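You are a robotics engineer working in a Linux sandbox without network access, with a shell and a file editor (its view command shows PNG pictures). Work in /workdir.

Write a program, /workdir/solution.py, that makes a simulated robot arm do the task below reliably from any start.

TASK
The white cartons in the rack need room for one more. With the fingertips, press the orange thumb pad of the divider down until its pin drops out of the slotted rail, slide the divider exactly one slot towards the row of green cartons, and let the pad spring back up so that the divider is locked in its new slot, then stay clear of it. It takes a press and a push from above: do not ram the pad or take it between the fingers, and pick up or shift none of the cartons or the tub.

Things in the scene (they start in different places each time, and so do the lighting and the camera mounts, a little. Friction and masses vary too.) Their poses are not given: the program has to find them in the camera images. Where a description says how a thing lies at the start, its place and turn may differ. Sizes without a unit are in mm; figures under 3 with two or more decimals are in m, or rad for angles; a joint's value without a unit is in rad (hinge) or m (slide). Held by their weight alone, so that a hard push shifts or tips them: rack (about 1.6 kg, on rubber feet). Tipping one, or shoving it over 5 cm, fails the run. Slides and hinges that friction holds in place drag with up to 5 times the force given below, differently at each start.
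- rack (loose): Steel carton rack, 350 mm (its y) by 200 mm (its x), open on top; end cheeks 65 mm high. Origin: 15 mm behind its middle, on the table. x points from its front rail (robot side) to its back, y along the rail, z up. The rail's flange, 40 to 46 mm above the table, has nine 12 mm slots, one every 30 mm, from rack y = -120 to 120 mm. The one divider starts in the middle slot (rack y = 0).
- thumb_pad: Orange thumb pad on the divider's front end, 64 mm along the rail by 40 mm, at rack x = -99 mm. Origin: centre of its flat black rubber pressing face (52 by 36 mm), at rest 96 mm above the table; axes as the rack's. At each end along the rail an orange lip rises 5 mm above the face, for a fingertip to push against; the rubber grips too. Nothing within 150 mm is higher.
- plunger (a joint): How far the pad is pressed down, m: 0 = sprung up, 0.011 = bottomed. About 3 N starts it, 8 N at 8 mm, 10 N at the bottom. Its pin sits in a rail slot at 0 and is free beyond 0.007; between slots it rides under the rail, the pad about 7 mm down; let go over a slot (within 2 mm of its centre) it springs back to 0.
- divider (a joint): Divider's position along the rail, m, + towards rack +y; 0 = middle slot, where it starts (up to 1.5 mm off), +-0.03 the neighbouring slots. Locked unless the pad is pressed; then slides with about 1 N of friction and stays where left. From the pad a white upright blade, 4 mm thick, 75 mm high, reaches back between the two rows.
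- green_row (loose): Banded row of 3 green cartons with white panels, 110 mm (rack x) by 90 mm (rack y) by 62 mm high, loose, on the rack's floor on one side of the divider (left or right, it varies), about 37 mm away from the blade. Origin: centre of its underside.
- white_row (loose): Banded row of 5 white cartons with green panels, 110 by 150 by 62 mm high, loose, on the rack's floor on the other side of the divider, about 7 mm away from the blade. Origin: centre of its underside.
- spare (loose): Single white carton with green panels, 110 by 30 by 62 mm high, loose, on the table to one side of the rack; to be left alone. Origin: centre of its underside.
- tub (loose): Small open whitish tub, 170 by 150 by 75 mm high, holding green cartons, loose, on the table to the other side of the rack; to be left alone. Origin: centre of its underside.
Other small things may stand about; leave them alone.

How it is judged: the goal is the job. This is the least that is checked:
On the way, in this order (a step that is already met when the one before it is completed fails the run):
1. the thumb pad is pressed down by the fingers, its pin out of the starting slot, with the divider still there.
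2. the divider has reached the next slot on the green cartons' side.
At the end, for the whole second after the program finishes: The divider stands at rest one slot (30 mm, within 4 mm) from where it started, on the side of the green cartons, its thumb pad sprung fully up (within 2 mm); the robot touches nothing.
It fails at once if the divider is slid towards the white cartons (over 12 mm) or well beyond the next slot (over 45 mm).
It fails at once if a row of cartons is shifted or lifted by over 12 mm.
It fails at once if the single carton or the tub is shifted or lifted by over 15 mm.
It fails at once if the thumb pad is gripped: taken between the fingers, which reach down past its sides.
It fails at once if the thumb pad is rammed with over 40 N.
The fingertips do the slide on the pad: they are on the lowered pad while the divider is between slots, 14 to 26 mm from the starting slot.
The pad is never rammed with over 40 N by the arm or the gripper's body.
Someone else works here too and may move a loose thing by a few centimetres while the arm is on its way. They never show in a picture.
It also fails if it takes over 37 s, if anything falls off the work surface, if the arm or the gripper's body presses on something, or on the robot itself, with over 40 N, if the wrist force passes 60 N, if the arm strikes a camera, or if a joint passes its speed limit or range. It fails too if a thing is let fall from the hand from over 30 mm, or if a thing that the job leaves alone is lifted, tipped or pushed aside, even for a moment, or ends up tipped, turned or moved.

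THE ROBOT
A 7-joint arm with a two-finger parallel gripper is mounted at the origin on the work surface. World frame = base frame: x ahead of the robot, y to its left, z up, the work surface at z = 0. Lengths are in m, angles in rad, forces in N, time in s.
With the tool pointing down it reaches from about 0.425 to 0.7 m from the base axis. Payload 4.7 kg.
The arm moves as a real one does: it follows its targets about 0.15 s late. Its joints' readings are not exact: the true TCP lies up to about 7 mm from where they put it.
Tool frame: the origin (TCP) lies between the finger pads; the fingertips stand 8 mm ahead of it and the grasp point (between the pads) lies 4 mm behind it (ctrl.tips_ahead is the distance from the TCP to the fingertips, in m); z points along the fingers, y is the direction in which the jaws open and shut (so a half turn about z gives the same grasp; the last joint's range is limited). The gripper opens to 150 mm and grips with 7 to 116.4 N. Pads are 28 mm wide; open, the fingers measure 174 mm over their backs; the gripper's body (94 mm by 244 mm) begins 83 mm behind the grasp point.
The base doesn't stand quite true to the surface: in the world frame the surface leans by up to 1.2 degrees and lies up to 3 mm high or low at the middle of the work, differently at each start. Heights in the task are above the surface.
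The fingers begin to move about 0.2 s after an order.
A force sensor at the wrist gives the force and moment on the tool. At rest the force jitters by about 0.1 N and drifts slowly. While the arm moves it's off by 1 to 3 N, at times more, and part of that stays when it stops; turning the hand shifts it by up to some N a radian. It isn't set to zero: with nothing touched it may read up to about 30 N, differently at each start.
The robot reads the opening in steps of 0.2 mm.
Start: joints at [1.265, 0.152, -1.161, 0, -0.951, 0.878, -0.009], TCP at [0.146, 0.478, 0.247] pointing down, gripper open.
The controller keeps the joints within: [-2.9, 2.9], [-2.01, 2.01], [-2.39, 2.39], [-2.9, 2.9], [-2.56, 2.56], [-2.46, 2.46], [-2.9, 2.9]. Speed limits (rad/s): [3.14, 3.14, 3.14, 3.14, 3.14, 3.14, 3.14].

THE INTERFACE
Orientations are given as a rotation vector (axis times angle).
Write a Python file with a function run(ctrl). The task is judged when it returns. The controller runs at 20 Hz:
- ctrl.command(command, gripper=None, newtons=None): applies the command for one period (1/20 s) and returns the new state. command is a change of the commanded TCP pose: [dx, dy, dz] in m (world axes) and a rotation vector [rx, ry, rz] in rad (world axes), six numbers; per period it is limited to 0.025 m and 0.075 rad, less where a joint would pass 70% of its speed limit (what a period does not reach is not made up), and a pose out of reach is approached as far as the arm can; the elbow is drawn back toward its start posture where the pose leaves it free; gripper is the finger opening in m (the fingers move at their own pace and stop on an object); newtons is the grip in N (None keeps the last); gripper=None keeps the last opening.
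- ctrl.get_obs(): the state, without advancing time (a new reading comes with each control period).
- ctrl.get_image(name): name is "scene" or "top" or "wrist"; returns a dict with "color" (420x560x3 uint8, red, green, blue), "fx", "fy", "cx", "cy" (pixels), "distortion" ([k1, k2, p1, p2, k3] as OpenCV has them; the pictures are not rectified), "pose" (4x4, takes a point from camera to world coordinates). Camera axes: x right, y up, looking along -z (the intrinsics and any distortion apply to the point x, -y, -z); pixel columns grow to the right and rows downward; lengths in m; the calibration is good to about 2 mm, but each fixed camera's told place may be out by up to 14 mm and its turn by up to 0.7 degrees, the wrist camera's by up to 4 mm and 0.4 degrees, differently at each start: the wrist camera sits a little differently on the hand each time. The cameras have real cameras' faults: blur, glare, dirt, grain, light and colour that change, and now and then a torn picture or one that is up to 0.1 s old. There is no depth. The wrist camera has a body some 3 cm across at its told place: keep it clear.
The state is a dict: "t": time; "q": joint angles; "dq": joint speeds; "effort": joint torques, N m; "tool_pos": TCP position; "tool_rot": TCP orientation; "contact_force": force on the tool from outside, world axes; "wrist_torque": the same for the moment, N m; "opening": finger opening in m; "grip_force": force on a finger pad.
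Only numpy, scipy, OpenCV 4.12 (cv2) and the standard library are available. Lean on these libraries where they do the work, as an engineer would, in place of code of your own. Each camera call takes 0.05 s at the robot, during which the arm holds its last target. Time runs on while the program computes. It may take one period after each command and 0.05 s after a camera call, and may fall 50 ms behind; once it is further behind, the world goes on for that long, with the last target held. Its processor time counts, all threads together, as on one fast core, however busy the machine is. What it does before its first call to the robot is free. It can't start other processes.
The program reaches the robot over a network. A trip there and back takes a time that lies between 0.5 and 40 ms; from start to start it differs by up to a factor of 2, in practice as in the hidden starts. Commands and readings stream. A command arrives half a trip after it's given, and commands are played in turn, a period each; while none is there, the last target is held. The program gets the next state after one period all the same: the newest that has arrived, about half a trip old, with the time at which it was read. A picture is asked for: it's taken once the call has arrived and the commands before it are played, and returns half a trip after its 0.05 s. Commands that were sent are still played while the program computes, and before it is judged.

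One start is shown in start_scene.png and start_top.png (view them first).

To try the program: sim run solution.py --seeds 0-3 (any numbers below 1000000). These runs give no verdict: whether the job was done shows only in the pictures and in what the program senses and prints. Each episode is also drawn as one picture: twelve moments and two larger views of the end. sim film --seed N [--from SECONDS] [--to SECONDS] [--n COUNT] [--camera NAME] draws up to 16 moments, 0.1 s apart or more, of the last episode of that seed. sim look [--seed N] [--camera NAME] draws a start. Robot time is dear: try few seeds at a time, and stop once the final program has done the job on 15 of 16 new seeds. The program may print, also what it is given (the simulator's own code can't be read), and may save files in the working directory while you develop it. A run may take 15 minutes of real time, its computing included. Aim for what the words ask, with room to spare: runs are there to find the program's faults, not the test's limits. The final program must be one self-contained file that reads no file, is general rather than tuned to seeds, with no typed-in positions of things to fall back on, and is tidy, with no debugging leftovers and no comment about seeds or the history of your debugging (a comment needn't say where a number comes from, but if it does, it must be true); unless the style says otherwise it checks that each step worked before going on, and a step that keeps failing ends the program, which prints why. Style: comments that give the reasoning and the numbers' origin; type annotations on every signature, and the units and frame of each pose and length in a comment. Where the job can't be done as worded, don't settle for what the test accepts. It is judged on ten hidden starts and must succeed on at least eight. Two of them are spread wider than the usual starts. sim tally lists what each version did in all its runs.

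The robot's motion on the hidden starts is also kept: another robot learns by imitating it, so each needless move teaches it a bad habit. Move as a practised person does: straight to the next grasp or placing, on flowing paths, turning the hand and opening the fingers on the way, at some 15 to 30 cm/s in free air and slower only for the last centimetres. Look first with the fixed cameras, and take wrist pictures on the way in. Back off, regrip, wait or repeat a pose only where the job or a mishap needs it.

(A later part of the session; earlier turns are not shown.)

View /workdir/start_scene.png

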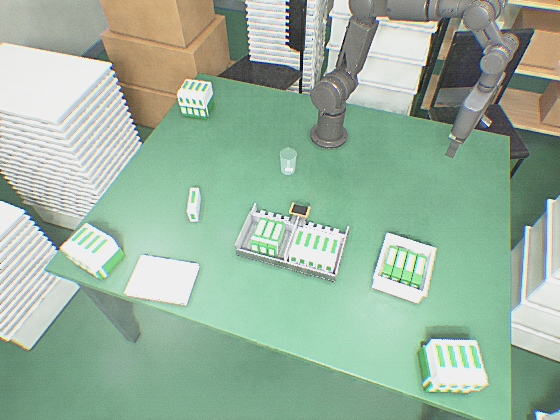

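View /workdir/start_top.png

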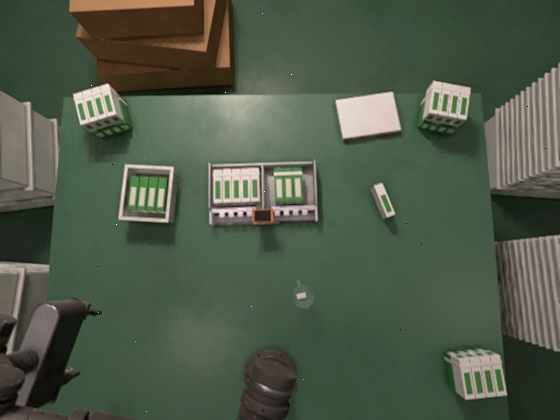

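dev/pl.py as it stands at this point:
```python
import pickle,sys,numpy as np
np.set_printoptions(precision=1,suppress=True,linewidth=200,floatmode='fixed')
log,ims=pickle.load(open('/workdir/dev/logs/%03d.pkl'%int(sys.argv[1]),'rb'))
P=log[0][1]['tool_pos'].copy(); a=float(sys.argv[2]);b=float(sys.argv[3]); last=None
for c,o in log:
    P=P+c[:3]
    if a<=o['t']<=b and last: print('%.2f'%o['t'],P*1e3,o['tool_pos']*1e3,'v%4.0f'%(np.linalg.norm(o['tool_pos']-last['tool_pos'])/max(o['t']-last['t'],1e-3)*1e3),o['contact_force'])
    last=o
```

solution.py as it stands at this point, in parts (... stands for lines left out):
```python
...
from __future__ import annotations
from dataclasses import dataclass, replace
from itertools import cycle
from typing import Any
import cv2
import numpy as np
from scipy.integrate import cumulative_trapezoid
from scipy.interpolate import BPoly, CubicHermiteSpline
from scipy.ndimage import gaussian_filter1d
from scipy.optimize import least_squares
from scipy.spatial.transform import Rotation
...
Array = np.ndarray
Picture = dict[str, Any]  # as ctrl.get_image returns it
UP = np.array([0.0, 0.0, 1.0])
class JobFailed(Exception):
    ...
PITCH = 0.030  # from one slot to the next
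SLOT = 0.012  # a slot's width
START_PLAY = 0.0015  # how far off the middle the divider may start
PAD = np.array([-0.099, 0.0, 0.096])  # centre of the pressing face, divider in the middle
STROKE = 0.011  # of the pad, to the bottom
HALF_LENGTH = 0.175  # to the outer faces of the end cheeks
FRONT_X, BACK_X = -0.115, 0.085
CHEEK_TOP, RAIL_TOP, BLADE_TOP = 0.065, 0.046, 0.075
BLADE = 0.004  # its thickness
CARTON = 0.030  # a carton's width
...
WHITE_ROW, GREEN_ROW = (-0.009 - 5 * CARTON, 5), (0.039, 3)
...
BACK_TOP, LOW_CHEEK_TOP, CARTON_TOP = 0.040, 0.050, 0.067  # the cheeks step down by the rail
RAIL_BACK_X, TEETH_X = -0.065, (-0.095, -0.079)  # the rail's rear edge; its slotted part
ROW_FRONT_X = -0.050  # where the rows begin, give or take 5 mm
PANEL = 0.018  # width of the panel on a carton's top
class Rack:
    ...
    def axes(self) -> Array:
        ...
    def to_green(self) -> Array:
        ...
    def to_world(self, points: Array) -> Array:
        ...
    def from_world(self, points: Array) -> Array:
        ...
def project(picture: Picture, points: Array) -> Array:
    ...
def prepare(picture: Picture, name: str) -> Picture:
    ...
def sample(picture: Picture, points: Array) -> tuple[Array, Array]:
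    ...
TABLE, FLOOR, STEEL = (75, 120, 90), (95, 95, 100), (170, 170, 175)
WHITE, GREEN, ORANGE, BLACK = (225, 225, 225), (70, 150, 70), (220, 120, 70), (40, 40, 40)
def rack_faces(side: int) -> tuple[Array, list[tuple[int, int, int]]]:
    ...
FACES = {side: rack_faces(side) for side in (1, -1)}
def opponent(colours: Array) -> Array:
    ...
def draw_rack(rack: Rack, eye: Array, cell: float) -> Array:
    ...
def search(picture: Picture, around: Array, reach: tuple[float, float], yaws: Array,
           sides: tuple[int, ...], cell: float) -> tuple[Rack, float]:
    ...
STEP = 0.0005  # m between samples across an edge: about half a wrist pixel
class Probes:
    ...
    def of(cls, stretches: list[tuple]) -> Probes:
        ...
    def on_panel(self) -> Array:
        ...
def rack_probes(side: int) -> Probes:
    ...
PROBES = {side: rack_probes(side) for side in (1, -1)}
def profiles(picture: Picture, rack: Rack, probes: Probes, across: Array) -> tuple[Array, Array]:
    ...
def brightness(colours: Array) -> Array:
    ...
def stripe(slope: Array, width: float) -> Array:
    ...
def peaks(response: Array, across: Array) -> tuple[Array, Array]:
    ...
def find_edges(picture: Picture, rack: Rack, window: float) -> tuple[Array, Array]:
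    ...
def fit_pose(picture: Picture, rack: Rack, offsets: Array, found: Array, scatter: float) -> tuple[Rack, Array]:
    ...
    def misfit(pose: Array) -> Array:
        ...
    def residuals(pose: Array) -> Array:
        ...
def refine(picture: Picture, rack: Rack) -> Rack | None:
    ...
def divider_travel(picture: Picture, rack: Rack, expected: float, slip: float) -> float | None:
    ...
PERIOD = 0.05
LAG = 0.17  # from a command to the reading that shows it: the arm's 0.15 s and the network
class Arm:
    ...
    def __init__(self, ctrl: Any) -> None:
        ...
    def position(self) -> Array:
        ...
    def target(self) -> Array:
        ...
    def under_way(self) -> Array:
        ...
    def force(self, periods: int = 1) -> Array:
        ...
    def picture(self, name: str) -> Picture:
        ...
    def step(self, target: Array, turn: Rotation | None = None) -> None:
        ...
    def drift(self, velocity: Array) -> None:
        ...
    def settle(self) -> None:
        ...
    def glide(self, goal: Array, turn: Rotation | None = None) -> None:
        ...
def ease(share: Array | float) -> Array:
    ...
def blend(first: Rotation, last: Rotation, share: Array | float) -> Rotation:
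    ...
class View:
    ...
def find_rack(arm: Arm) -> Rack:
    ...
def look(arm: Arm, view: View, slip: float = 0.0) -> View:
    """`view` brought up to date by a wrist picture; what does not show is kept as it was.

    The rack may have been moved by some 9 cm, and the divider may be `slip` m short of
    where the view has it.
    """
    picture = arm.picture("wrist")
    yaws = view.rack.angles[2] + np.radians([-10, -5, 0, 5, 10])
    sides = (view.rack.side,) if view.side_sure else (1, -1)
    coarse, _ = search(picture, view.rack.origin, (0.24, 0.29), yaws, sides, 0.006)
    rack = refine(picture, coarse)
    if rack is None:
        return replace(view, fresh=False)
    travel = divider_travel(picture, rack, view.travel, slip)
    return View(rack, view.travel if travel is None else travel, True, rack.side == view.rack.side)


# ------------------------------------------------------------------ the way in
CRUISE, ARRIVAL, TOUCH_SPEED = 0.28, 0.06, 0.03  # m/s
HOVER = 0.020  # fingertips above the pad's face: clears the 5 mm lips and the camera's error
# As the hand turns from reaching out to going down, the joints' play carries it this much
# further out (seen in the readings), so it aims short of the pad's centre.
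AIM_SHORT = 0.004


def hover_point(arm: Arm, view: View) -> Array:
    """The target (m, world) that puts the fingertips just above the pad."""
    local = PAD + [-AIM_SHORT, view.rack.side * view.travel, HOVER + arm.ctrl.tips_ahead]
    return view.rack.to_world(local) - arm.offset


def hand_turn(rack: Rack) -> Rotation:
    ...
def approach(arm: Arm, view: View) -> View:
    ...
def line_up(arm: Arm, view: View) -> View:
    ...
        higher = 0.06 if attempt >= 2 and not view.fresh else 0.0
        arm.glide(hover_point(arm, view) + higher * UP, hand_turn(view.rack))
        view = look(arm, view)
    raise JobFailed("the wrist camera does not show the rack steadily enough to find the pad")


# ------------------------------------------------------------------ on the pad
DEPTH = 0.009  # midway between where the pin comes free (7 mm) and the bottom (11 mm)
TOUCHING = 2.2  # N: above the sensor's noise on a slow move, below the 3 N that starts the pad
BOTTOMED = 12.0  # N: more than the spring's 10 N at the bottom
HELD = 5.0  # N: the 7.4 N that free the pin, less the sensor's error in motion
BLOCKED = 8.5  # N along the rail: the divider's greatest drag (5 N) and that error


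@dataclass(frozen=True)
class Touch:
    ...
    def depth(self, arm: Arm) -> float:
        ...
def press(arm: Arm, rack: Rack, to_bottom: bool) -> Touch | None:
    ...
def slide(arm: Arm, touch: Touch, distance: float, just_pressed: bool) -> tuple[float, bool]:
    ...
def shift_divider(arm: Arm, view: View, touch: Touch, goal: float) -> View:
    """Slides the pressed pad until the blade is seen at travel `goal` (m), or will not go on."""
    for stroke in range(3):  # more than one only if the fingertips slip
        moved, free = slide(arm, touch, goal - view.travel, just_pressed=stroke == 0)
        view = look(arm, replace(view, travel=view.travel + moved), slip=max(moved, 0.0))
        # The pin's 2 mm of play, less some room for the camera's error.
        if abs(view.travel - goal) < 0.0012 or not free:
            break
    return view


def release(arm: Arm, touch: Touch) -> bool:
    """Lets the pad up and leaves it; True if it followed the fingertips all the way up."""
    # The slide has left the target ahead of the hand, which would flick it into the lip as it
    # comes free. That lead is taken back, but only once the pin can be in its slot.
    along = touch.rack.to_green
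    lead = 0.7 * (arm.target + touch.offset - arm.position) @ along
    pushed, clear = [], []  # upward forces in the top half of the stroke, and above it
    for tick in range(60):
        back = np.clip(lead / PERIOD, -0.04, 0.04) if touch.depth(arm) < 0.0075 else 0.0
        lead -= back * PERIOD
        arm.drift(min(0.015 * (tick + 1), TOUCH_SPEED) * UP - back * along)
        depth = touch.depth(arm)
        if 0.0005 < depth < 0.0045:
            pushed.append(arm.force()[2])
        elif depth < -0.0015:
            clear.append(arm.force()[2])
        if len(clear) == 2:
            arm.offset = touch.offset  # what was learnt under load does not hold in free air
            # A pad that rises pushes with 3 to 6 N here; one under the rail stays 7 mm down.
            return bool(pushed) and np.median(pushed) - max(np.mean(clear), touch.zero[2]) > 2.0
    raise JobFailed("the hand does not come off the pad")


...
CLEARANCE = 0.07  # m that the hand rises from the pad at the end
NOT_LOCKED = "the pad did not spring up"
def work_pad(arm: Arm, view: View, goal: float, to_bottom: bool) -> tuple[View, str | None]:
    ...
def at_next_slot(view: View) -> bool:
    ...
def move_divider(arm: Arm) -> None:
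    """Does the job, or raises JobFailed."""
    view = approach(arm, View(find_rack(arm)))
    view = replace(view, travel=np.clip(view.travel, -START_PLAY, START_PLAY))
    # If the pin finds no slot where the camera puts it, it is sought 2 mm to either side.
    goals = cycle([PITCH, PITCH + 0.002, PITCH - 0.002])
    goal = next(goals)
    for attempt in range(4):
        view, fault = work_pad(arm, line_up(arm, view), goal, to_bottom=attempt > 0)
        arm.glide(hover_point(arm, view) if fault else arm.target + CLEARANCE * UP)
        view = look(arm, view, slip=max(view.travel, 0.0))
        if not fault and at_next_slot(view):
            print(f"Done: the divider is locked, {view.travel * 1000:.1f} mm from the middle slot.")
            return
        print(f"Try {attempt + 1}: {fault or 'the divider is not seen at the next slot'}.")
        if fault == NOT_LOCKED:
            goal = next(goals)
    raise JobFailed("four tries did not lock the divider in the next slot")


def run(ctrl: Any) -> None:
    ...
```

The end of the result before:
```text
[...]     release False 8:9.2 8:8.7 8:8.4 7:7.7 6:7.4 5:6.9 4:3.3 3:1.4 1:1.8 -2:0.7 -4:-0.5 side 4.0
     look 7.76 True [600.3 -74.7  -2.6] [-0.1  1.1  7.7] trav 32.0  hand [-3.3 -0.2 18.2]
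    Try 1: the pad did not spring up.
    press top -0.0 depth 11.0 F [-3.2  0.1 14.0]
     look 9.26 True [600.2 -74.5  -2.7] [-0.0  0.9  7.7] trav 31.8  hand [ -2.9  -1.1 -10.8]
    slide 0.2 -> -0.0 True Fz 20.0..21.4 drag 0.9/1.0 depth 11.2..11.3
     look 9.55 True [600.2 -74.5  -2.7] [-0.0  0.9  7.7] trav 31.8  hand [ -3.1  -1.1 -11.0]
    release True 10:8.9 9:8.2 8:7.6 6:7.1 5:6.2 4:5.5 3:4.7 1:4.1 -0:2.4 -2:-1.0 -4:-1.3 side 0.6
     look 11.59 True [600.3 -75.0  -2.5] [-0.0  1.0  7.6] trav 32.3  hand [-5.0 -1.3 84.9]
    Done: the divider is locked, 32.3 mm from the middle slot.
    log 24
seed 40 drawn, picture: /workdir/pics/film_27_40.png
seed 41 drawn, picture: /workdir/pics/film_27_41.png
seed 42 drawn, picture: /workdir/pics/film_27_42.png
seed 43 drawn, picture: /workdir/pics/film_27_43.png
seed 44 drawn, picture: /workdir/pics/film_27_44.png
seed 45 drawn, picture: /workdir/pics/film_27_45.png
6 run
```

```bash
cd /workdir; python3 dev/pl.py 24 5.9 7.6; echo; python3 dev/pl.py 24 8.0 9.3;echo; python3 dev/pl.py 17 8.5 9.7; echo; python3 dev/pl.py 17 10.4 11.6; cat > dev/t11.py <<'E'
import sys,pickle,numpy as np,cv2
sys.path.insert(0,'/workdir'); import solution as S
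np.set_printoptions(precision=1,suppress=True,linewidth=220,floatmode='fixed',sign=' ')
class A:
    def picture(s,n): s.i+=1; return S.prepare(s.ims[s.i-1],n)
out=[]
for n in sys.argv[1:]:
    a=A();a.i=0;log,a.ims=pickle.load(open('/workdir/dev/logs/%03d.pkl'%int(n),'rb')); r=S.find_rack(a)
    im=a.ims[a.i]; p=S.prepare(im,'wrist'); y=r.angles[2]+np.radians([-10,-5,0,5,10])
    r,s=S.search(p,r.origin,(.24,.29),y,(1,-1),.006); print(r,s)
    for w,sc in ((.011,.003),(.005,.0007)):
        o,f=S.find_edges(p,r,w); r,m=S.fit_pose(p,r,o,f,sc); M=np.full(len(f),np.nan);M[f]=m*1e3; print(r.origin*1e3,np.degrees(r.angles));print(M.reshape(3,-1))
    c=cv2.resize(im['color'][:280,80:480],None,fx=2,fy=2,interpolation=cv2.INTER_CUBIC)
    for uv,k in zip(S.project(p,r.to_world(S.PROBES[r.side].centres)),f): cv2.circle(c,(int((uv[0]-80)*2),int(uv[1]*2)),2,(255,0,0) if k else (0,0,255),-1)
    out.append(c)
cv2.imwrite('/workdir/dev/a.png',np.hstack(out)[...,::-1])
E
python3 dev/t11.py 17 22
```

View /workdir/dev/a.png

```text
5.92 [493.4 -60.6  90.8] [499.4 -66.0  93.4] v  28 [  2.1 -12.5   3.2]
5.97 [493.3 -60.2  90.7] [499.2 -64.9  93.4] v  23 [  1.6 -12.0   2.6]
6.02 [493.3 -59.9  90.7] [499.1 -64.0  93.3] v  18 [  1.1 -12.4   3.3]
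6.07 [493.3 -59.9  90.7] [499.0 -63.3  93.3] v  14 [  1.5 -12.4   3.2]
6.12 [493.3 -59.9  90.7] [498.9 -62.8  93.3] v  10 [  1.4 -12.2   2.8]
6.17 [493.3 -59.9  90.7] [498.9 -62.5  93.3] v   7 [  1.2 -12.4   2.8]
6.22 [493.3 -59.9  90.7] [498.9 -62.3  93.2] v   3 [  1.3 -12.3   2.9]
6.36 [493.3 -59.9  91.5] [498.8 -62.2  93.2] v   1 [  1.2 -12.2   3.0]
6.41 [493.3 -59.9  93.0] [498.8 -62.2  93.2] v   0 [  1.1 -12.2   2.9]
6.46 [493.3 -59.9  94.5] [498.8 -62.2  93.3] v   1 [  1.4 -12.2   2.7]
6.51 [493.3 -59.9  96.0] [498.8 -62.2  93.4] v   3 [  1.3 -12.1   2.7]
6.56 [493.3 -59.9  97.5] [498.8 -62.2  93.8] v   7 [  2.2 -11.8   2.7]
6.61 [493.3 -59.9  99.0] [498.8 -62.1  94.2] v   9 [  2.6 -11.9   2.2]
6.66 [493.3 -59.9 100.5] [498.8 -62.1  94.6] v   9 [  3.2 -12.0   1.9]
6.71 [493.3 -59.9 102.0] [498.7 -61.9  95.2] v  12 [  4.2 -12.1   1.2]
6.76 [493.6 -61.9 103.5] [498.6 -61.3  96.2] v  25 [  4.7 -12.3   0.9]
6.81 [493.6 -62.5 105.0] [498.5 -60.3  97.5] v  33 [  4.9 -12.1   0.5]
6.86 [493.6 -62.5 106.5] [498.4 -59.5  98.6] v  27 [  3.8 -12.8  -3.2]
6.91 [493.6 -62.5 108.0] [498.5 -59.8  99.3] v  14 [  4.6 -13.2  -5.0]
6.96 [493.6 -62.5 109.5] [498.6 -60.4 101.2] v  41 [  4.9 -13.1  -4.6]
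7.01 [493.6 -62.5 111.0] [498.7 -60.4 104.1] v  58 [  5.6 -12.2  -5.7]
7.06 [493.6 -62.5 112.5] [498.5 -58.2 106.2] v  60 [ 5.9 -7.7 -6.9]
7.11 [493.5 -62.4 113.8] [497.5 -57.2 108.2] v  49 [  4.5 -10.8  -6.9]
7.16 [493.3 -62.0 114.9] [496.6 -56.5 110.5] v  53 [  2.7 -10.7  -6.6]
7.21 [492.9 -61.5 115.8] [497.5 -56.2 112.8] v  49 [  4.2 -10.8  -7.2]
7.26 [492.5 -61.0 116.4] [498.1 -56.1 115.0] v  45 [  4.8 -10.9  -6.8]
7.31 [492.1 -60.4 116.9] [498.2 -56.2 116.7] v  35 [  4.6 -10.7  -6.2]
7.36 [491.8 -59.9 117.2] [498.0 -56.5 118.0] v  27 [  4.5 -10.9  -6.1]
7.41 [491.5 -59.5 117.4] [497.7 -56.5 119.0] v  21 [  4.2 -10.8  -6.4]
7.46 [491.4 -59.4 117.4] [497.4 -56.5 119.8] v  17 [  4.7 -10.9  -6.8]
7.51 [491.4 -59.4 117.4] [497.1 -56.5 120.4] v  13 [  4.6 -11.0  -7.0]
7.56 [491.4 -59.4 117.4] [497.0 -56.4 120.9] v  10 [  4.2 -10.7  -6.9]

8.01 [491.4 -59.4 104.2] [497.7 -56.5 121.1] v  18 [  4.6 -11.0  -5.4]
8.06 [491.4 -59.4 102.2] [498.1 -56.6 119.3] v  37 [  4.6 -10.4  -5.7]
8.11 [491.4 -59.4 100.5] [497.7 -56.9 116.8] v  53 [  3.5 -10.5  -6.1]
8.16 [491.4 -59.4  99.0] [497.5 -57.2 114.1] v  53 [  4.8 -10.3  -6.7]
8.21 [491.4 -59.4  97.5] [497.4 -57.4 111.3] v  56 [  4.4 -11.4  -7.6]
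8.26 [491.4 -59.4  96.0] [497.1 -57.5 108.6] v  54 [  3.6 -11.3  -7.3]
8.31 [491.4 -59.4  94.5] [496.9 -57.5 106.2] v  48 [  3.8 -10.5  -7.4]
8.36 [491.4 -59.4  93.0] [496.8 -57.5 104.1] v  43 [  3.8 -10.2  -6.7]
8.41 [491.4 -59.4  91.5] [496.7 -57.5 102.5] v  31 [  3.1 -10.5  -2.3]
8.46 [491.4 -59.4  91.0] [496.7 -57.5 101.1] v  28 [  3.2 -10.7  -0.5]
8.51 [491.4 -59.4  90.5] [496.7 -57.5  99.3] v  36 [  2.9 -10.8  -0.5]
8.56 [491.4 -59.4  90.0] [496.6 -57.5  97.9] v  29 [  3.4 -10.4   0.1]
8.61 [491.4 -59.4  89.5] [496.6 -57.5  97.1] v  17 [  3.1 -10.7   0.5]
8.66 [491.4 -59.4  89.0] [496.6 -57.5  96.4] v  13 [  2.8 -10.4   0.9]
8.71 [491.4 -59.4  88.5] [496.6 -57.5  95.9] v  11 [  3.1 -10.5   1.2]
8.76 [491.4 -59.4  88.0] [496.6 -57.5  95.4] v  10 [  2.8 -10.5   1.7]
8.81 [491.4 -59.4  87.5] [496.6 -57.5  94.9] v   9 [  2.3 -10.0   1.7]
8.86 [491.4 -59.4  87.0] [496.6 -57.5  94.5] v   9 [  2.2 -10.4   2.0]
8.91 [491.4 -59.4  86.5] [496.6 -57.5  94.0] v   9 [  2.4 -10.5   2.2]
8.96 [491.4 -59.4  86.0] [496.6 -57.5  93.6] v   9 [  2.3 -10.6   2.2]
9.01 [491.4 -59.4  85.5] [496.6 -57.5  93.1] v   9 [  1.9 -10.1   2.8]
9.06 [491.4 -59.4  85.0] [496.6 -57.5  92.7] v   9 [  1.9 -10.5   3.1]
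9.11 [491.4 -59.4  84.5] [496.5 -57.5  92.2] v   9 [  1.5 -10.2   5.3]
9.16 [491.4 -59.4  84.0] [496.5 -57.5  92.2] v   1 [  0.9 -10.4   7.2]

8.51 [503.0  84.0  86.4] [506.7  90.7  89.4] v   3 [-17.8  11.4  22.0]
8.66 [503.0  84.0  87.2] [506.8  90.6  89.4] v   1 [-17.6  11.2  21.7]
8.71 [503.0  84.0  88.7] [506.8  90.6  89.4] v   0 [-17.6  11.5  21.9]
8.76 [503.0  84.0  90.2] [506.8  90.6  89.4] v   0 [-17.8  11.5  21.9]
8.81 [503.0  84.0  91.7] [506.8  90.6  89.4] v   0 [-17.7  11.4  22.0]
8.86 [503.0  84.0  93.2] [506.8  90.6  89.4] v   0 [-17.7  11.4  22.0]
8.91 [503.0  84.0  94.7] [506.7  90.6  89.5] v   1 [-16.5  11.6  21.9]
8.96 [503.0  84.0  96.2] [506.7  90.6  89.7] v   5 [-15.7  11.5  21.5]
9.01 [503.0  84.0  97.7] [506.7  90.6  90.4] v  13 [-15.6  11.2  21.2]
9.06 [503.0  84.0  99.2] [506.7  90.6  91.5] v  24 [-16.1  11.2  20.6]
9.11 [502.8  86.0 100.7] [506.8  90.6  92.9] v  26 [-16.4  11.1  19.6]
9.16 [502.8  87.0 102.2] [506.8  90.5  94.0] v  24 [-16.1  11.6  16.6]
9.21 [502.8  87.0 103.7] [506.7  90.1  94.5] v  14 [-15.5   8.7  13.1]
9.26 [502.8  87.0 105.2] [506.2  90.0  95.8] v  27 [-15.8   9.6  13.9]
9.31 [502.8  87.0 106.7] [506.3  90.3  98.9] v  61 [-16.4   9.6  15.7]
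9.36 [502.8  87.0 108.2] [506.3  89.8 101.7] v  58 [-16.0   7.6  13.4]
9.41 [502.8  87.0 109.7] [505.9  89.4 103.9] v  45 [-15.5   7.4  12.0]
9.46 [502.7  87.2 111.1] [505.1  89.3 106.2] v  49 [-15.0   7.4  12.7]
9.51 [502.6  87.9 112.2] [504.8  89.4 108.5] v  46 [-15.1   7.1  12.7]
9.56 [502.3  88.8 113.2] [505.6  89.5 110.6] v  46 [-15.4   7.6  13.7]
9.61 [502.1  89.9 114.0] [506.1  89.6 112.7] v  41 [-16.1   7.4  14.1]
9.66 [501.8  91.0 114.6] [506.3  89.7 114.3] v  34 [-15.3   7.6  13.7]

10.40 [501.4  92.9 100.1] [507.7  95.2 117.9] v  31 [-15.1   8.2  13.9]
10.45 [501.4  92.9  98.1] [507.7  95.2 115.5] v  47 [-15.9   8.7  12.8]
10.50 [501.4  92.9  96.6] [507.3  95.1 112.7] v  56 [-16.1   7.8  13.2]
10.55 [501.4  92.9  95.1] [507.0  95.1 109.7] v  60 [-15.4   8.0  12.5]
10.60 [501.4  92.9  93.6] [506.6  95.0 106.8] v  59 [-15.2   7.7  13.0]
10.65 [501.4  92.9  92.1] [506.3  95.0 104.2] v  52 [-16.0   7.4  13.3]
10.70 [501.4  92.9  90.6] [506.1  94.9 102.0] v  45 [-15.9   7.9  12.8]
10.75 [501.4  92.9  89.1] [506.1  94.9  99.9] v  41 [-15.4   7.5  13.0]
10.80 [501.4  92.9  87.6] [506.0  94.9  98.4] v  30 [-16.6   8.1  17.4]
10.85 [501.4  92.9  87.1] [506.0  94.9  97.2] v  25 [-17.0   7.6  18.8]
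10.90 [501.4  92.9  86.6] [505.9  94.9  95.4] v  36 [-16.6   6.9  18.9]
10.95 [501.4  92.9  86.1] [505.9  94.9  94.0] v  28 [-16.5   7.4  19.0]
11.00 [501.4  92.9  85.6] [505.9  94.9  93.2] v  16 [-17.1   7.6  20.3]
11.05 [501.4  92.9  85.1] [505.9  94.9  92.6] v  13 [-17.3   7.5  20.4]
11.10 [501.4  92.9  84.6] [505.9  94.9  92.0] v  11 [-17.3   7.5  21.1]
11.15 [501.4  92.9  84.1] [505.9  94.9  91.5] v  10 [-17.2   7.2  20.9]
11.20 [501.4  92.9  83.6] [505.9  94.9  91.1] v   9 [-17.9   7.2  21.5]
11.25 [501.4  92.9  83.1] [505.9  94.9  90.6] v   9 [-18.0   7.8  21.7]
11.30 [501.4  92.9  82.6] [505.9  94.9  90.2] v   9 [-17.7   7.6  21.7]
11.35 [501.4  92.9  82.1] [505.9  94.9  89.7] v   9 [-17.6   7.3  22.0]
11.40 [501.4  92.9  81.6] [505.9  94.9  89.3] v   9 [-17.8   7.6  22.3]
11.45 [501.4  92.9  81.1] [505.9  94.9  88.8] v   9 [-18.1   7.5  22.9]
11.50 [501.4  92.9  80.6] [505.9  94.9  88.4] v   9 [-18.2   7.6  22.5]
11.55 [501.4  92.9  80.1] [505.8  94.9  88.0] v   8 [-18.5   7.3  26.0]
11.60 [501.4  92.9  79.6] [505.8  94.9  88.0] v   0 [-18.8   6.9  27.2]
Rack(origin=array([ 0.6,  0.1,  0.0]), angles=array([ 0.0,  0.0,  0.1]), side=1) 0.6066339015960693
[609.0  70.4  -4.1] [ 0.2  0.3  4.0]
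[[ 2.0  2.1  1.4  0.7 -0.9  3.6 -0.5 -0.4 -0.4  0.0  nan  nan  nan  nan  nan  nan]
 [ 0.5  1.0  1.2  1.3  1.1  0.5 -0.5 -0.6 -0.5  0.5 -0.1 -0.9 -0.1 -1.2  0.1 -0.3]
 [ 0.2  0.2  0.0  0.1  0.0  0.0 -0.1 -0.1 -0.1 -0.2  0.5  0.7 -0.1 -0.1 -0.4 -0.6]]
[609.8  68.8  -6.6] [-0.4 -0.0  3.8]
[[ 5.1  5.0  4.4  3.8  2.1  6.6 -0.3 -0.0 -0.2  0.2  nan  nan  nan  nan  nan  nan]
 [ 0.1  0.3  0.4  0.4  0.2  0.7 -0.1 -0.2 -0.1  0.1  0.6 -0.1  0.2 -0.5  0.3 -0.1]
 [ 0.1  0.2 -0.1 -0.0 -0.0 -0.0  0.0 -0.1  0.0 -0.0  0.1  0.3 -0.1 -0.2 -0.0 -0.2]]
Rack(origin=array([ 0.6, -0.1,  0.0]), angles=array([ 0.0,  0.0,  0.1]), side=-1) 0.6417055726051331
[ 642.6 -116.0   -0.3] [-0.1  0.3  4.9]
[[ 1.2  1.1  0.8  0.0 -0.8  2.2 -0.1 -0.3 -0.3 -0.3  nan  nan  nan  nan  nan  nan]
 [-0.5 -0.1  0.1  0.3  0.7  0.4  0.6  0.9  1.3  0.2 -1.1 -0.9 -1.1  5.3 -0.7  4.8]
 [-0.2 -0.2 -0.0  0.0  0.1 -0.0 -0.1 -0.2  0.3  0.3 -0.4 -0.3 -0.1  0.0  0.4  0.3]]
[ 643.4 -117.0   -1.5] [ 0.3 -0.4  5.2]
[[ 3.4  2.5  2.3  1.0 -0.2  4.9 -0.1 -0.2 -0.0  0.0  nan  nan  nan  nan  nan  nan]
 [-0.3 -0.2  0.1  0.2  0.5  0.6  0.4  0.5  0.8 -0.4 -0.1  0.2 -0.2  6.3 -0.0  6.3]
 [-0.1 -0.1  0.1  0.1  0.1 -0.0 -0.2 -0.2  0.1  0.2 -0.1 -0.1 -0.0 -0.0  0.2  0.1]]
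```

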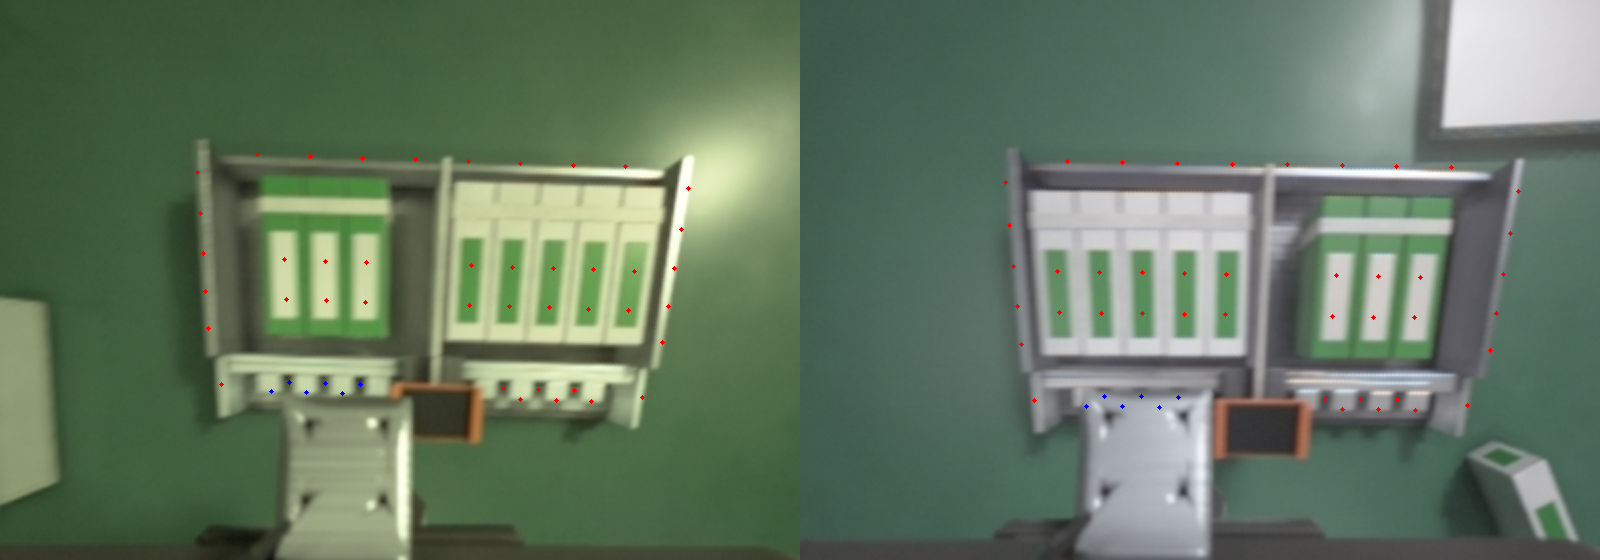

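```bash
cd /workdir; python3 - <<'E'
s=open('solution.py').read()
def rep(a,b):
    global s
    assert s.count(a)==1,a
    s=s.replace(a,b)
rep("coarse, _ = search(picture, view.rack.origin","coarse, score = search(picture, view.rack.origin")
rep('''    if rack is None:
        return replace(view, fresh=False)
''','''    if rack is None:
        # Motion blur can spoil the edges. A clear coarse match (a wrong one scores up to 0.4)
        # still beats the fixed cameras' estimate, though not an earlier fine one.
        if score > 0.45 and not view.fresh:
            return View(coarse, view.travel, False, coarse.side == view.rack.side)
        return replace(view, fresh=False)
''')
rep('''# As the hand turns from reaching out to going down, the joints' play carries it this much
# further out (seen in the readings), so it aims short of the pad's centre.
AIM_SHORT = 0.004
''','')
rep("[-AIM_SHORT, view","[0.0, view")
rep('''    # The slide has left the target ahead of the hand, which would flick it into the lip as it
    # comes free. That lead is taken back, but only once the pin can be in its slot.
''','''    # The slide has left the target ahead of the hand by half the joints' play. On the way up
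    # that would nudge the divider on, and then flick the fingertips into the lip. Taking back
    # most of this lead unloads the pad without pulling it the other way.
''')
rep("lead = 0.7 *","lead = 0.8 *")
rep("back = np.clip(lead / PERIOD, -0.04, 0.04) if touch.depth(arm) < 0.0075 else 0.0","back = np.clip(lead / PERIOD, -0.03, 0.03)")
rep('''it is sought 2 mm to either side.
    goals = cycle([PITCH, PITCH + 0.002, PITCH - 0.002])''','''it is sought 1.5 mm to either side.
    goals = cycle([PITCH, PITCH + 0.0015, PITCH - 0.0015])''')
rep("if fault == NOT_LOCKED:","if fault == NOT_LOCKED and abs(view.travel - goal) < ON_GOAL:")
rep('''        # The pin's 2 mm of play, less some room for the camera's error.
        if abs(view.travel - goal) < 0.0012 or not free:''','''        if abs(view.travel - goal) < ON_GOAL or not free:''')
rep("TOUCHING = 2.2","ON_GOAL = 0.0012  # m: the pin's 2 mm of play, less some room for the camera's error\nTOUCHING = 2.2")
rep("DEPTH = 0.009  # midway","DEPTH = 0.009  # m: midway")
open('solution.py','w').write(s)
E
cat solution.py dev/wrap.py > dev/exp.py; sim run dev/exp.py --seeds 45,19,42,17 | grep -v drawn
```

```text
seed 45: ran (9.37 s, 0.06 s of it while the program computed)
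  peaks (forces smoothed over 0.04 s; joint_speed as a share of its limit): {'wrist_N': 9.71, 'joint_speed': 0.2}
  printed:
    fixed [620.0 -90.0   0.0] 6 1 t 0.13
     look 3.08 True [600.4 -75.6  -1.2] [0.5 0.6 7.6] trav -1.0  hand [ 6.5 29.2 69.1]
     look 3.73 True [600.3 -74.6  -2.8] [-0.1  1.2  7.8] trav -1.0  hand [ 2.9 -5.9 24.1]
    press top 0.1 depth 8.1 F [-2.0 -0.2  8.3]
     look 4.82 True [600.4 -74.3  -2.6] [-0.0  0.9  7.7] trav -1.2  hand [ 3.1 -5.1 -8.4]
    slide 31.2 -> 31.4 True Fz 8.3..9.3 drag 1.3/2.0 depth 8.7..9.5
     look 6.26 True [600.2 -74.5  -2.6] [-0.1  0.9  7.7] trav 30.1  hand [ 3.3 -4.7 -8.6]
    release True 9:8.7 9:7.9 8:7.6 6:7.3 5:6.4 4:5.7 3:4.1 1:2.6 -1:-0.6 -3:-1.1 -5:-0.8 side 4.4
     look 8.06 True [600.3 -74.9  -2.4] [-0.0  0.9  7.7] trav 32.2  hand [ 1.7 -4.6 85.7]
    Done: the divider is locked, 32.2 mm from the middle slot.
    log 27
seed 19: ran (8.82 s, 0.11 s of it while the program computed)
  peaks (forces smoothed over 0.04 s; joint_speed as a share of its limit): {'wrist_N': 12.51, 'joint_speed': 0.24}
  printed:
    fixed [626.0 210.0   0.0] -12 1 t 0.18
     look 2.27 True [612.8 196.6   3.1] [  1.1   0.0 -11.5] trav -1.1  hand [-19.9  38.7  74.1]
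     look 2.92 True [611.3 197.5   1.3] [  0.6   0.1 -11.3] trav -0.6  hand [ 8.9 -5.5 24.5]
    press top -2.6 depth 8.3 F [-1.4  0.6  8.3]
     look 4.17 True [611.5 197.6   1.0] [  0.5   0.0 -11.4] trav -1.2  hand [  7.3  -5.0 -10.9]
    slide 31.2 -> 31.6 True Fz 8.5..11.4 drag 3.5/4.5 depth 8.9..10.5
     look 5.77 True [611.5 197.5   1.0] [  0.5  -0.0 -11.3] trav 30.5  hand [  7.4  -4.8 -10.9]
    release True 9:8.5 9:7.3 7:6.6 6:6.2 4:5.8 3:5.2 2:5.0 1:4.6 -0:2.6 -2:0.1 -4:-0.3 side -0.4
     look 7.51 True [611.5 197.7   1.6] [  0.7   0.2 -11.3] trav 30.9  hand [ 6.6 -3.0 83.3]
    Done: the divider is locked, 30.9 mm from the middle slot.
    log 25
seed 42: ran (9.38 s, 0.11 s of it while the program computed)
  peaks (forces smoothed over 0.04 s; joint_speed as a share of its limit): {'wrist_N': 10.35, 'joint_speed': 0.2}
  printed:
    fixed [ 650.0 -126.0    0.0] 6 -1 t 0.17
     look 3.27 True [ 643.2 -116.5   -0.9] [ 0.4 -0.1  5.3] trav 2.7  hand [-3.7 43.3 71.4]
     look 3.90 True [ 642.6 -116.1   -0.9] [0.6 0.6 5.1] trav 0.4  hand [ 3.5 -3.0 26.8]
    press top -1.7 depth 8.2 F [-0.7  3.8  8.8]
     look 5.09 True [ 642.3 -116.2   -0.8] [0.7 0.5 5.0] trav 2.7  hand [  4.4  -0.1 -10.3]
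    slide 27.3 -> 27.3 True Fz 8.6..9.9 drag 3.6/4.6 depth 8.9..10.3
     look 6.33 True [ 642.5 -116.0   -0.8] [0.7 0.6 5.1] trav 30.3  hand [  4.1   0.2 -10.6]
    release True 8:7.4 7:7.4 6:7.0 5:6.0 4:6.1 3:5.6 2:5.0 1:4.1 -0:3.0 -2:-0.4 -3:-1.1 side 1.1
     look 8.07 True [ 642.8 -116.0   -0.5] [0.7 0.5 5.2] trav 30.5  hand [ 1.7 -0.2 83.2]
    Done: the divider is locked, 30.5 mm from the middle slot.
    log 26
seed 17: ran (9.89 s, 0.18 s of it while the program computed)
  peaks (forces smoothed over 0.04 s; joint_speed as a share of its limit): {'wrist_N': 12.51, 'joint_speed': 0.2}
  printed:
    fixed [ 620.0 -126.0    0.0] 0 1 t 0.21
     look 3.20 True [ 634.3 -136.8   -0.6] [ 0.8  0.2 -3.7] trav -1.2  hand [-32.6  55.1  69.7]
     look 3.84 True [ 635.3 -135.6   -0.5] [ 0.9  0.7 -3.5] trav 0.6  hand [ 1.8 -3.7 27.9]
    press top -4.4 depth 8.1 F [-1.9  1.8  8.4]
     look 5.09 True [ 634.5 -135.5   -0.3] [ 0.9  0.5 -3.6] trav 0.3  hand [  5.0  -4.7 -12.9]
    slide 29.7 -> 29.8 True Fz 8.6..9.9 drag 3.8/5.1 depth 8.6..9.4
     look 6.73 True [ 634.3 -135.5   -0.3] [ 0.8  0.5 -3.7] trav 29.7  hand [  4.8  -4.4 -13.3]
    release True 8:7.8 8:7.4 7:8.1 5:7.3 4:5.9 3:5.2 2:4.8 0:3.7 -1:1.2 -2:-0.6 -3:-1.6 side 0.8
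     look 8.57 True [ 634.9 -135.8   -0.2] [ 0.8  0.5 -3.6] trav 30.2  hand [ 3.0 -2.0 82.3]
    Done: the divider is locked, 30.2 mm from the middle slot.
    log 28
4 run
```

```bash
cd /workdir; python3 dev/pl.py 27 4.7 7.3; echo; python3 dev/pl.py 26 3.5 5.4
```

```text
4.72 [502.7 -94.4  88.7] [507.8 -93.2  95.2] v  10 [  2.3 -11.0   1.7]
4.87 [502.6 -93.8  88.9] [507.7 -93.2  94.3] v   6 [  2.5 -10.9   2.1]
4.92 [502.4 -92.6  89.4] [507.7 -93.2  94.2] v   2 [  2.2 -11.0   1.9]
4.97 [502.2 -90.8  90.1] [507.7 -93.2  94.2] v   1 [  2.0 -11.1   2.3]
5.02 [501.9 -88.9  90.9] [507.7 -93.1  94.1] v   2 [  2.4 -12.6   2.0]
5.07 [501.6 -86.9  91.8] [507.7 -92.9  94.0] v   4 [  2.8 -12.9   2.2]
5.12 [501.4 -84.9  92.2] [507.7 -92.6  93.9] v   7 [  3.0 -13.0   2.6]
5.17 [501.1 -82.9  92.3] [507.6 -92.0  93.8] v  13 [  2.7 -13.0   2.7]
5.22 [500.8 -80.9  92.4] [507.5 -91.0  93.8] v  20 [  2.9 -12.9   2.1]
5.27 [500.6 -79.0  92.4] [507.3 -89.3  94.1] v  34 [  2.2 -12.3   2.7]
5.32 [500.3 -77.0  92.5] [507.1 -87.3  94.2] v  41 [  1.2 -12.1   1.8]
5.37 [500.0 -75.0  92.5] [506.8 -85.3  94.2] v  40 [  0.1 -12.4   1.8]
5.42 [499.8 -73.0  92.5] [506.5 -83.3  94.3] v  41 [  0.6 -12.3   2.0]
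5.47 [499.5 -71.0  92.5] [506.2 -81.2  94.4] v  42 [  1.0 -12.8   2.1]
5.52 [499.2 -69.1  92.4] [505.9 -79.2  94.5] v  41 [  1.1 -12.6   1.8]
5.57 [498.9 -67.1  92.4] [505.6 -77.1  94.5] v  41 [  1.9 -12.5   1.8]
5.62 [498.7 -65.1  92.4] [505.3 -75.1  94.6] v  41 [  2.5 -12.5   1.9]
5.67 [498.5 -63.5  92.3] [505.0 -73.1  94.5] v  41 [  1.7 -12.0   2.3]
5.72 [498.3 -62.3  92.3] [504.7 -71.1  94.5] v  41 [  1.4 -12.7   2.1]
5.77 [498.2 -61.4  92.2] [504.4 -69.1  94.5] v  40 [  1.2 -12.1   2.3]
5.82 [498.1 -60.7  92.2] [504.2 -67.4  94.4] v  35 [  1.8 -12.7   2.1]
5.87 [498.0 -60.1  92.2] [504.0 -65.9  94.4] v  29 [  2.0 -12.4   2.2]
5.92 [497.9 -59.7  92.2] [503.8 -64.7  94.4] v  24 [  2.2 -12.5   2.6]
5.97 [497.9 -59.4  92.1] [503.7 -63.8  94.3] v  19 [  1.7 -12.0   2.1]
6.02 [497.9 -59.4  92.1] [503.6 -63.1  94.3] v  14 [  1.3 -12.3   2.6]
6.07 [497.9 -59.4  92.1] [503.5 -62.6  94.3] v  11 [  1.6 -12.4   2.5]
6.12 [497.9 -59.4  92.1] [503.5 -62.2  94.2] v   7 [  1.6 -12.2   2.2]
6.17 [497.9 -59.4  92.1] [503.4 -62.0  94.2] v   4 [  1.4 -12.5   2.3]
6.31 [498.1 -60.9  92.9] [503.4 -61.9  94.2] v   1 [  1.5 -12.4   2.1]
6.36 [498.3 -62.4  94.4] [503.4 -61.9  94.2] v   0 [  1.4 -12.2   2.4]
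6.41 [498.3 -62.6  95.9] [503.4 -61.9  94.2] v   0 [  1.3 -12.2   2.4]
6.46 [498.3 -62.6  97.4] [503.4 -61.9  94.2] v   0 [  1.6 -11.9   2.3]
6.51 [498.3 -62.6  98.9] [503.4 -61.9  94.2] v   1 [  2.1 -11.6   2.4]
6.56 [498.3 -62.6 100.4] [503.3 -61.9  94.3] v   1 [  3.2 -11.6   2.1]
6.61 [498.3 -62.6 101.9] [503.3 -61.9  94.7] v   8 [  3.8 -11.9   1.3]
6.66 [498.3 -62.6 103.4] [503.3 -61.7  95.7] v  21 [  4.0 -11.9   1.0]
6.71 [498.3 -62.6 104.9] [503.3 -61.3  97.0] v  27 [  3.7 -11.8   0.7]
6.76 [498.3 -62.6 106.4] [503.2 -60.8  98.3] v  28 [  4.3 -12.2  -0.2]
6.81 [498.3 -62.6 107.9] [503.2 -60.2  99.6] v  28 [  4.7 -12.1  -0.9]
6.86 [498.3 -62.6 109.4] [503.2 -60.1 100.7] v  23 [  3.9 -12.7  -2.5]
6.91 [498.3 -62.6 110.9] [503.2 -60.1 102.2] v  28 [  4.7 -13.2  -4.0]
6.96 [498.3 -62.6 112.4] [503.2 -59.9 104.3] v  43 [  5.1 -12.6  -7.2]
7.01 [498.3 -62.6 113.9] [502.3 -58.5 106.3] v  52 [  5.5 -11.8  -7.6]
7.06 [498.3 -62.6 115.4] [501.1 -57.7 108.7] v  55 [  3.7 -10.7  -7.4]
7.11 [498.3 -62.6 117.7] [501.8 -57.5 111.3] v  53 [  4.4 -10.3  -6.5]
7.16 [498.3 -62.6 121.5] [502.6 -57.6 113.9] v  55 [  4.3 -10.3  -6.5]
7.21 [498.3 -62.6 126.4] [502.9 -57.8 116.3] v  49 [  4.0 -10.8  -7.3]
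7.26 [498.3 -62.6 132.3] [502.8 -58.2 119.0] v  53 [  4.6 -11.3  -7.8]

3.52 [ 546.1 -126.4  140.5] [ 546.1 -119.4  158.3] v  98 [-10.0 -11.6   0.4]
3.57 [ 546.2 -128.0  137.0] [ 547.9 -122.0  156.3] v  74 [-10.1 -10.2   3.5]
3.62 [ 546.1 -129.2  133.5] [ 550.3 -124.7  154.4] v  82 [-8.3 -9.8  4.3]
3.67 [ 546.1 -130.1  130.1] [ 551.6 -126.7  150.5] v  90 [ -7.7 -10.4   2.7]
3.72 [ 545.9 -130.7  126.8] [ 551.2 -127.5  145.8] v  96 [ -8.5 -10.0   2.0]
3.77 [ 545.7 -131.0  123.5] [ 550.0 -128.0  141.4] v  91 [-8.8 -9.9  2.5]
3.82 [ 545.4 -131.2  117.9] [ 549.3 -128.5  137.3] v  83 [-9.3 -9.8  2.1]
3.95 [ 545.4 -131.2  114.9] [ 548.9 -129.5  126.8] v  80 [ -8.6 -10.0   1.9]
4.00 [ 545.4 -131.2  111.9] [ 547.9 -129.3  123.7] v  64 [-9.9 -9.7  0.9]
4.05 [ 545.4 -131.2  108.9] [ 548.1 -129.5  122.1] v  33 [-9.7 -9.7  2.6]
4.10 [ 545.4 -131.2  106.7] [ 549.0 -129.6  120.2] v  41 [-8.8 -9.9  3.5]
4.15 [ 545.4 -131.2  105.2] [ 549.0 -129.4  117.4] v  56 [ -8.9 -10.9   2.6]
4.20 [ 545.4 -131.2  103.7] [ 548.6 -128.9  114.4] v  62 [-9.6 -9.9  2.0]
4.25 [ 545.4 -131.2  102.2] [ 548.4 -128.4  111.9] v  52 [-8.9 -9.5  2.2]
4.30 [ 545.4 -131.2  100.7] [ 548.6 -127.9  110.0] v  39 [ -8.6 -10.2   2.6]
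4.35 [ 545.4 -131.2   99.2] [ 548.9 -127.3  108.4] v  34 [-8.1 -9.7  2.5]
4.40 [ 545.4 -131.2   97.7] [ 549.1 -126.6  106.9] v  34 [ -8.5 -10.0   2.1]
4.45 [ 545.4 -131.2   96.2] [ 549.3 -125.8  105.3] v  35 [ -8.4 -10.0   2.1]
4.50 [ 545.4 -131.2   94.7] [ 549.4 -125.1  103.8] v  33 [-8.4 -8.4  2.9]
4.55 [ 545.4 -131.2   93.2] [ 549.2 -125.9  102.4] v  32 [-8.7 -6.1  6.3]
4.60 [ 545.4 -131.2   91.7] [ 549.2 -126.1  101.5] v  19 [-8.6 -6.0  7.4]
4.65 [ 545.4 -131.2   90.5] [ 549.2 -126.6  100.2] v  28 [-8.3 -6.1  8.0]
4.70 [ 545.4 -131.2   89.7] [ 549.3 -127.3   98.7] v  33 [-8.6 -6.8  8.5]
4.75 [ 545.4 -131.2   89.2] [ 549.3 -127.7   97.4] v  28 [-8.7 -6.7  9.3]
4.80 [ 545.4 -131.2   88.9] [ 549.3 -127.9   96.3] v  22 [-8.9 -6.4 10.0]
4.85 [ 545.4 -131.2   88.6] [ 549.3 -128.1   95.5] v  16 [-9.1 -6.4 11.0]
4.90 [ 545.4 -131.2   88.3] [ 549.3 -128.2   94.9] v  11 [-9.2 -6.3 11.0]
4.95 [ 545.4 -131.2   88.1] [ 549.3 -128.2   94.5] v   8 [-9.7 -6.2 11.0]
5.00 [ 545.4 -131.2   87.8] [ 549.3 -128.2   94.2] v   7 [-9.3 -6.1 11.3]
5.14 [ 545.5 -131.8   88.0] [ 549.3 -128.3   93.5] v   5 [-9.2 -6.3 11.1]
5.19 [ 545.6 -133.0   88.5] [ 549.3 -128.3   93.4] v   2 [-9.2 -6.2 11.2]
5.24 [ 545.7 -134.8   89.2] [ 549.3 -128.4   93.4] v   2 [-9.3 -5.8 11.8]
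5.29 [ 545.9 -136.8   90.0] [ 549.3 -128.8   93.3] v   9 [-8.9 -5.7 12.4]
5.34 [ 546.1 -138.8   90.8] [ 549.4 -129.7   93.0] v  19 [-8.3 -5.6 11.9]
5.39 [ 546.3 -140.8   91.2] [ 549.4 -131.1   92.7] v  28 [-7.6 -5.9 12.2]
```

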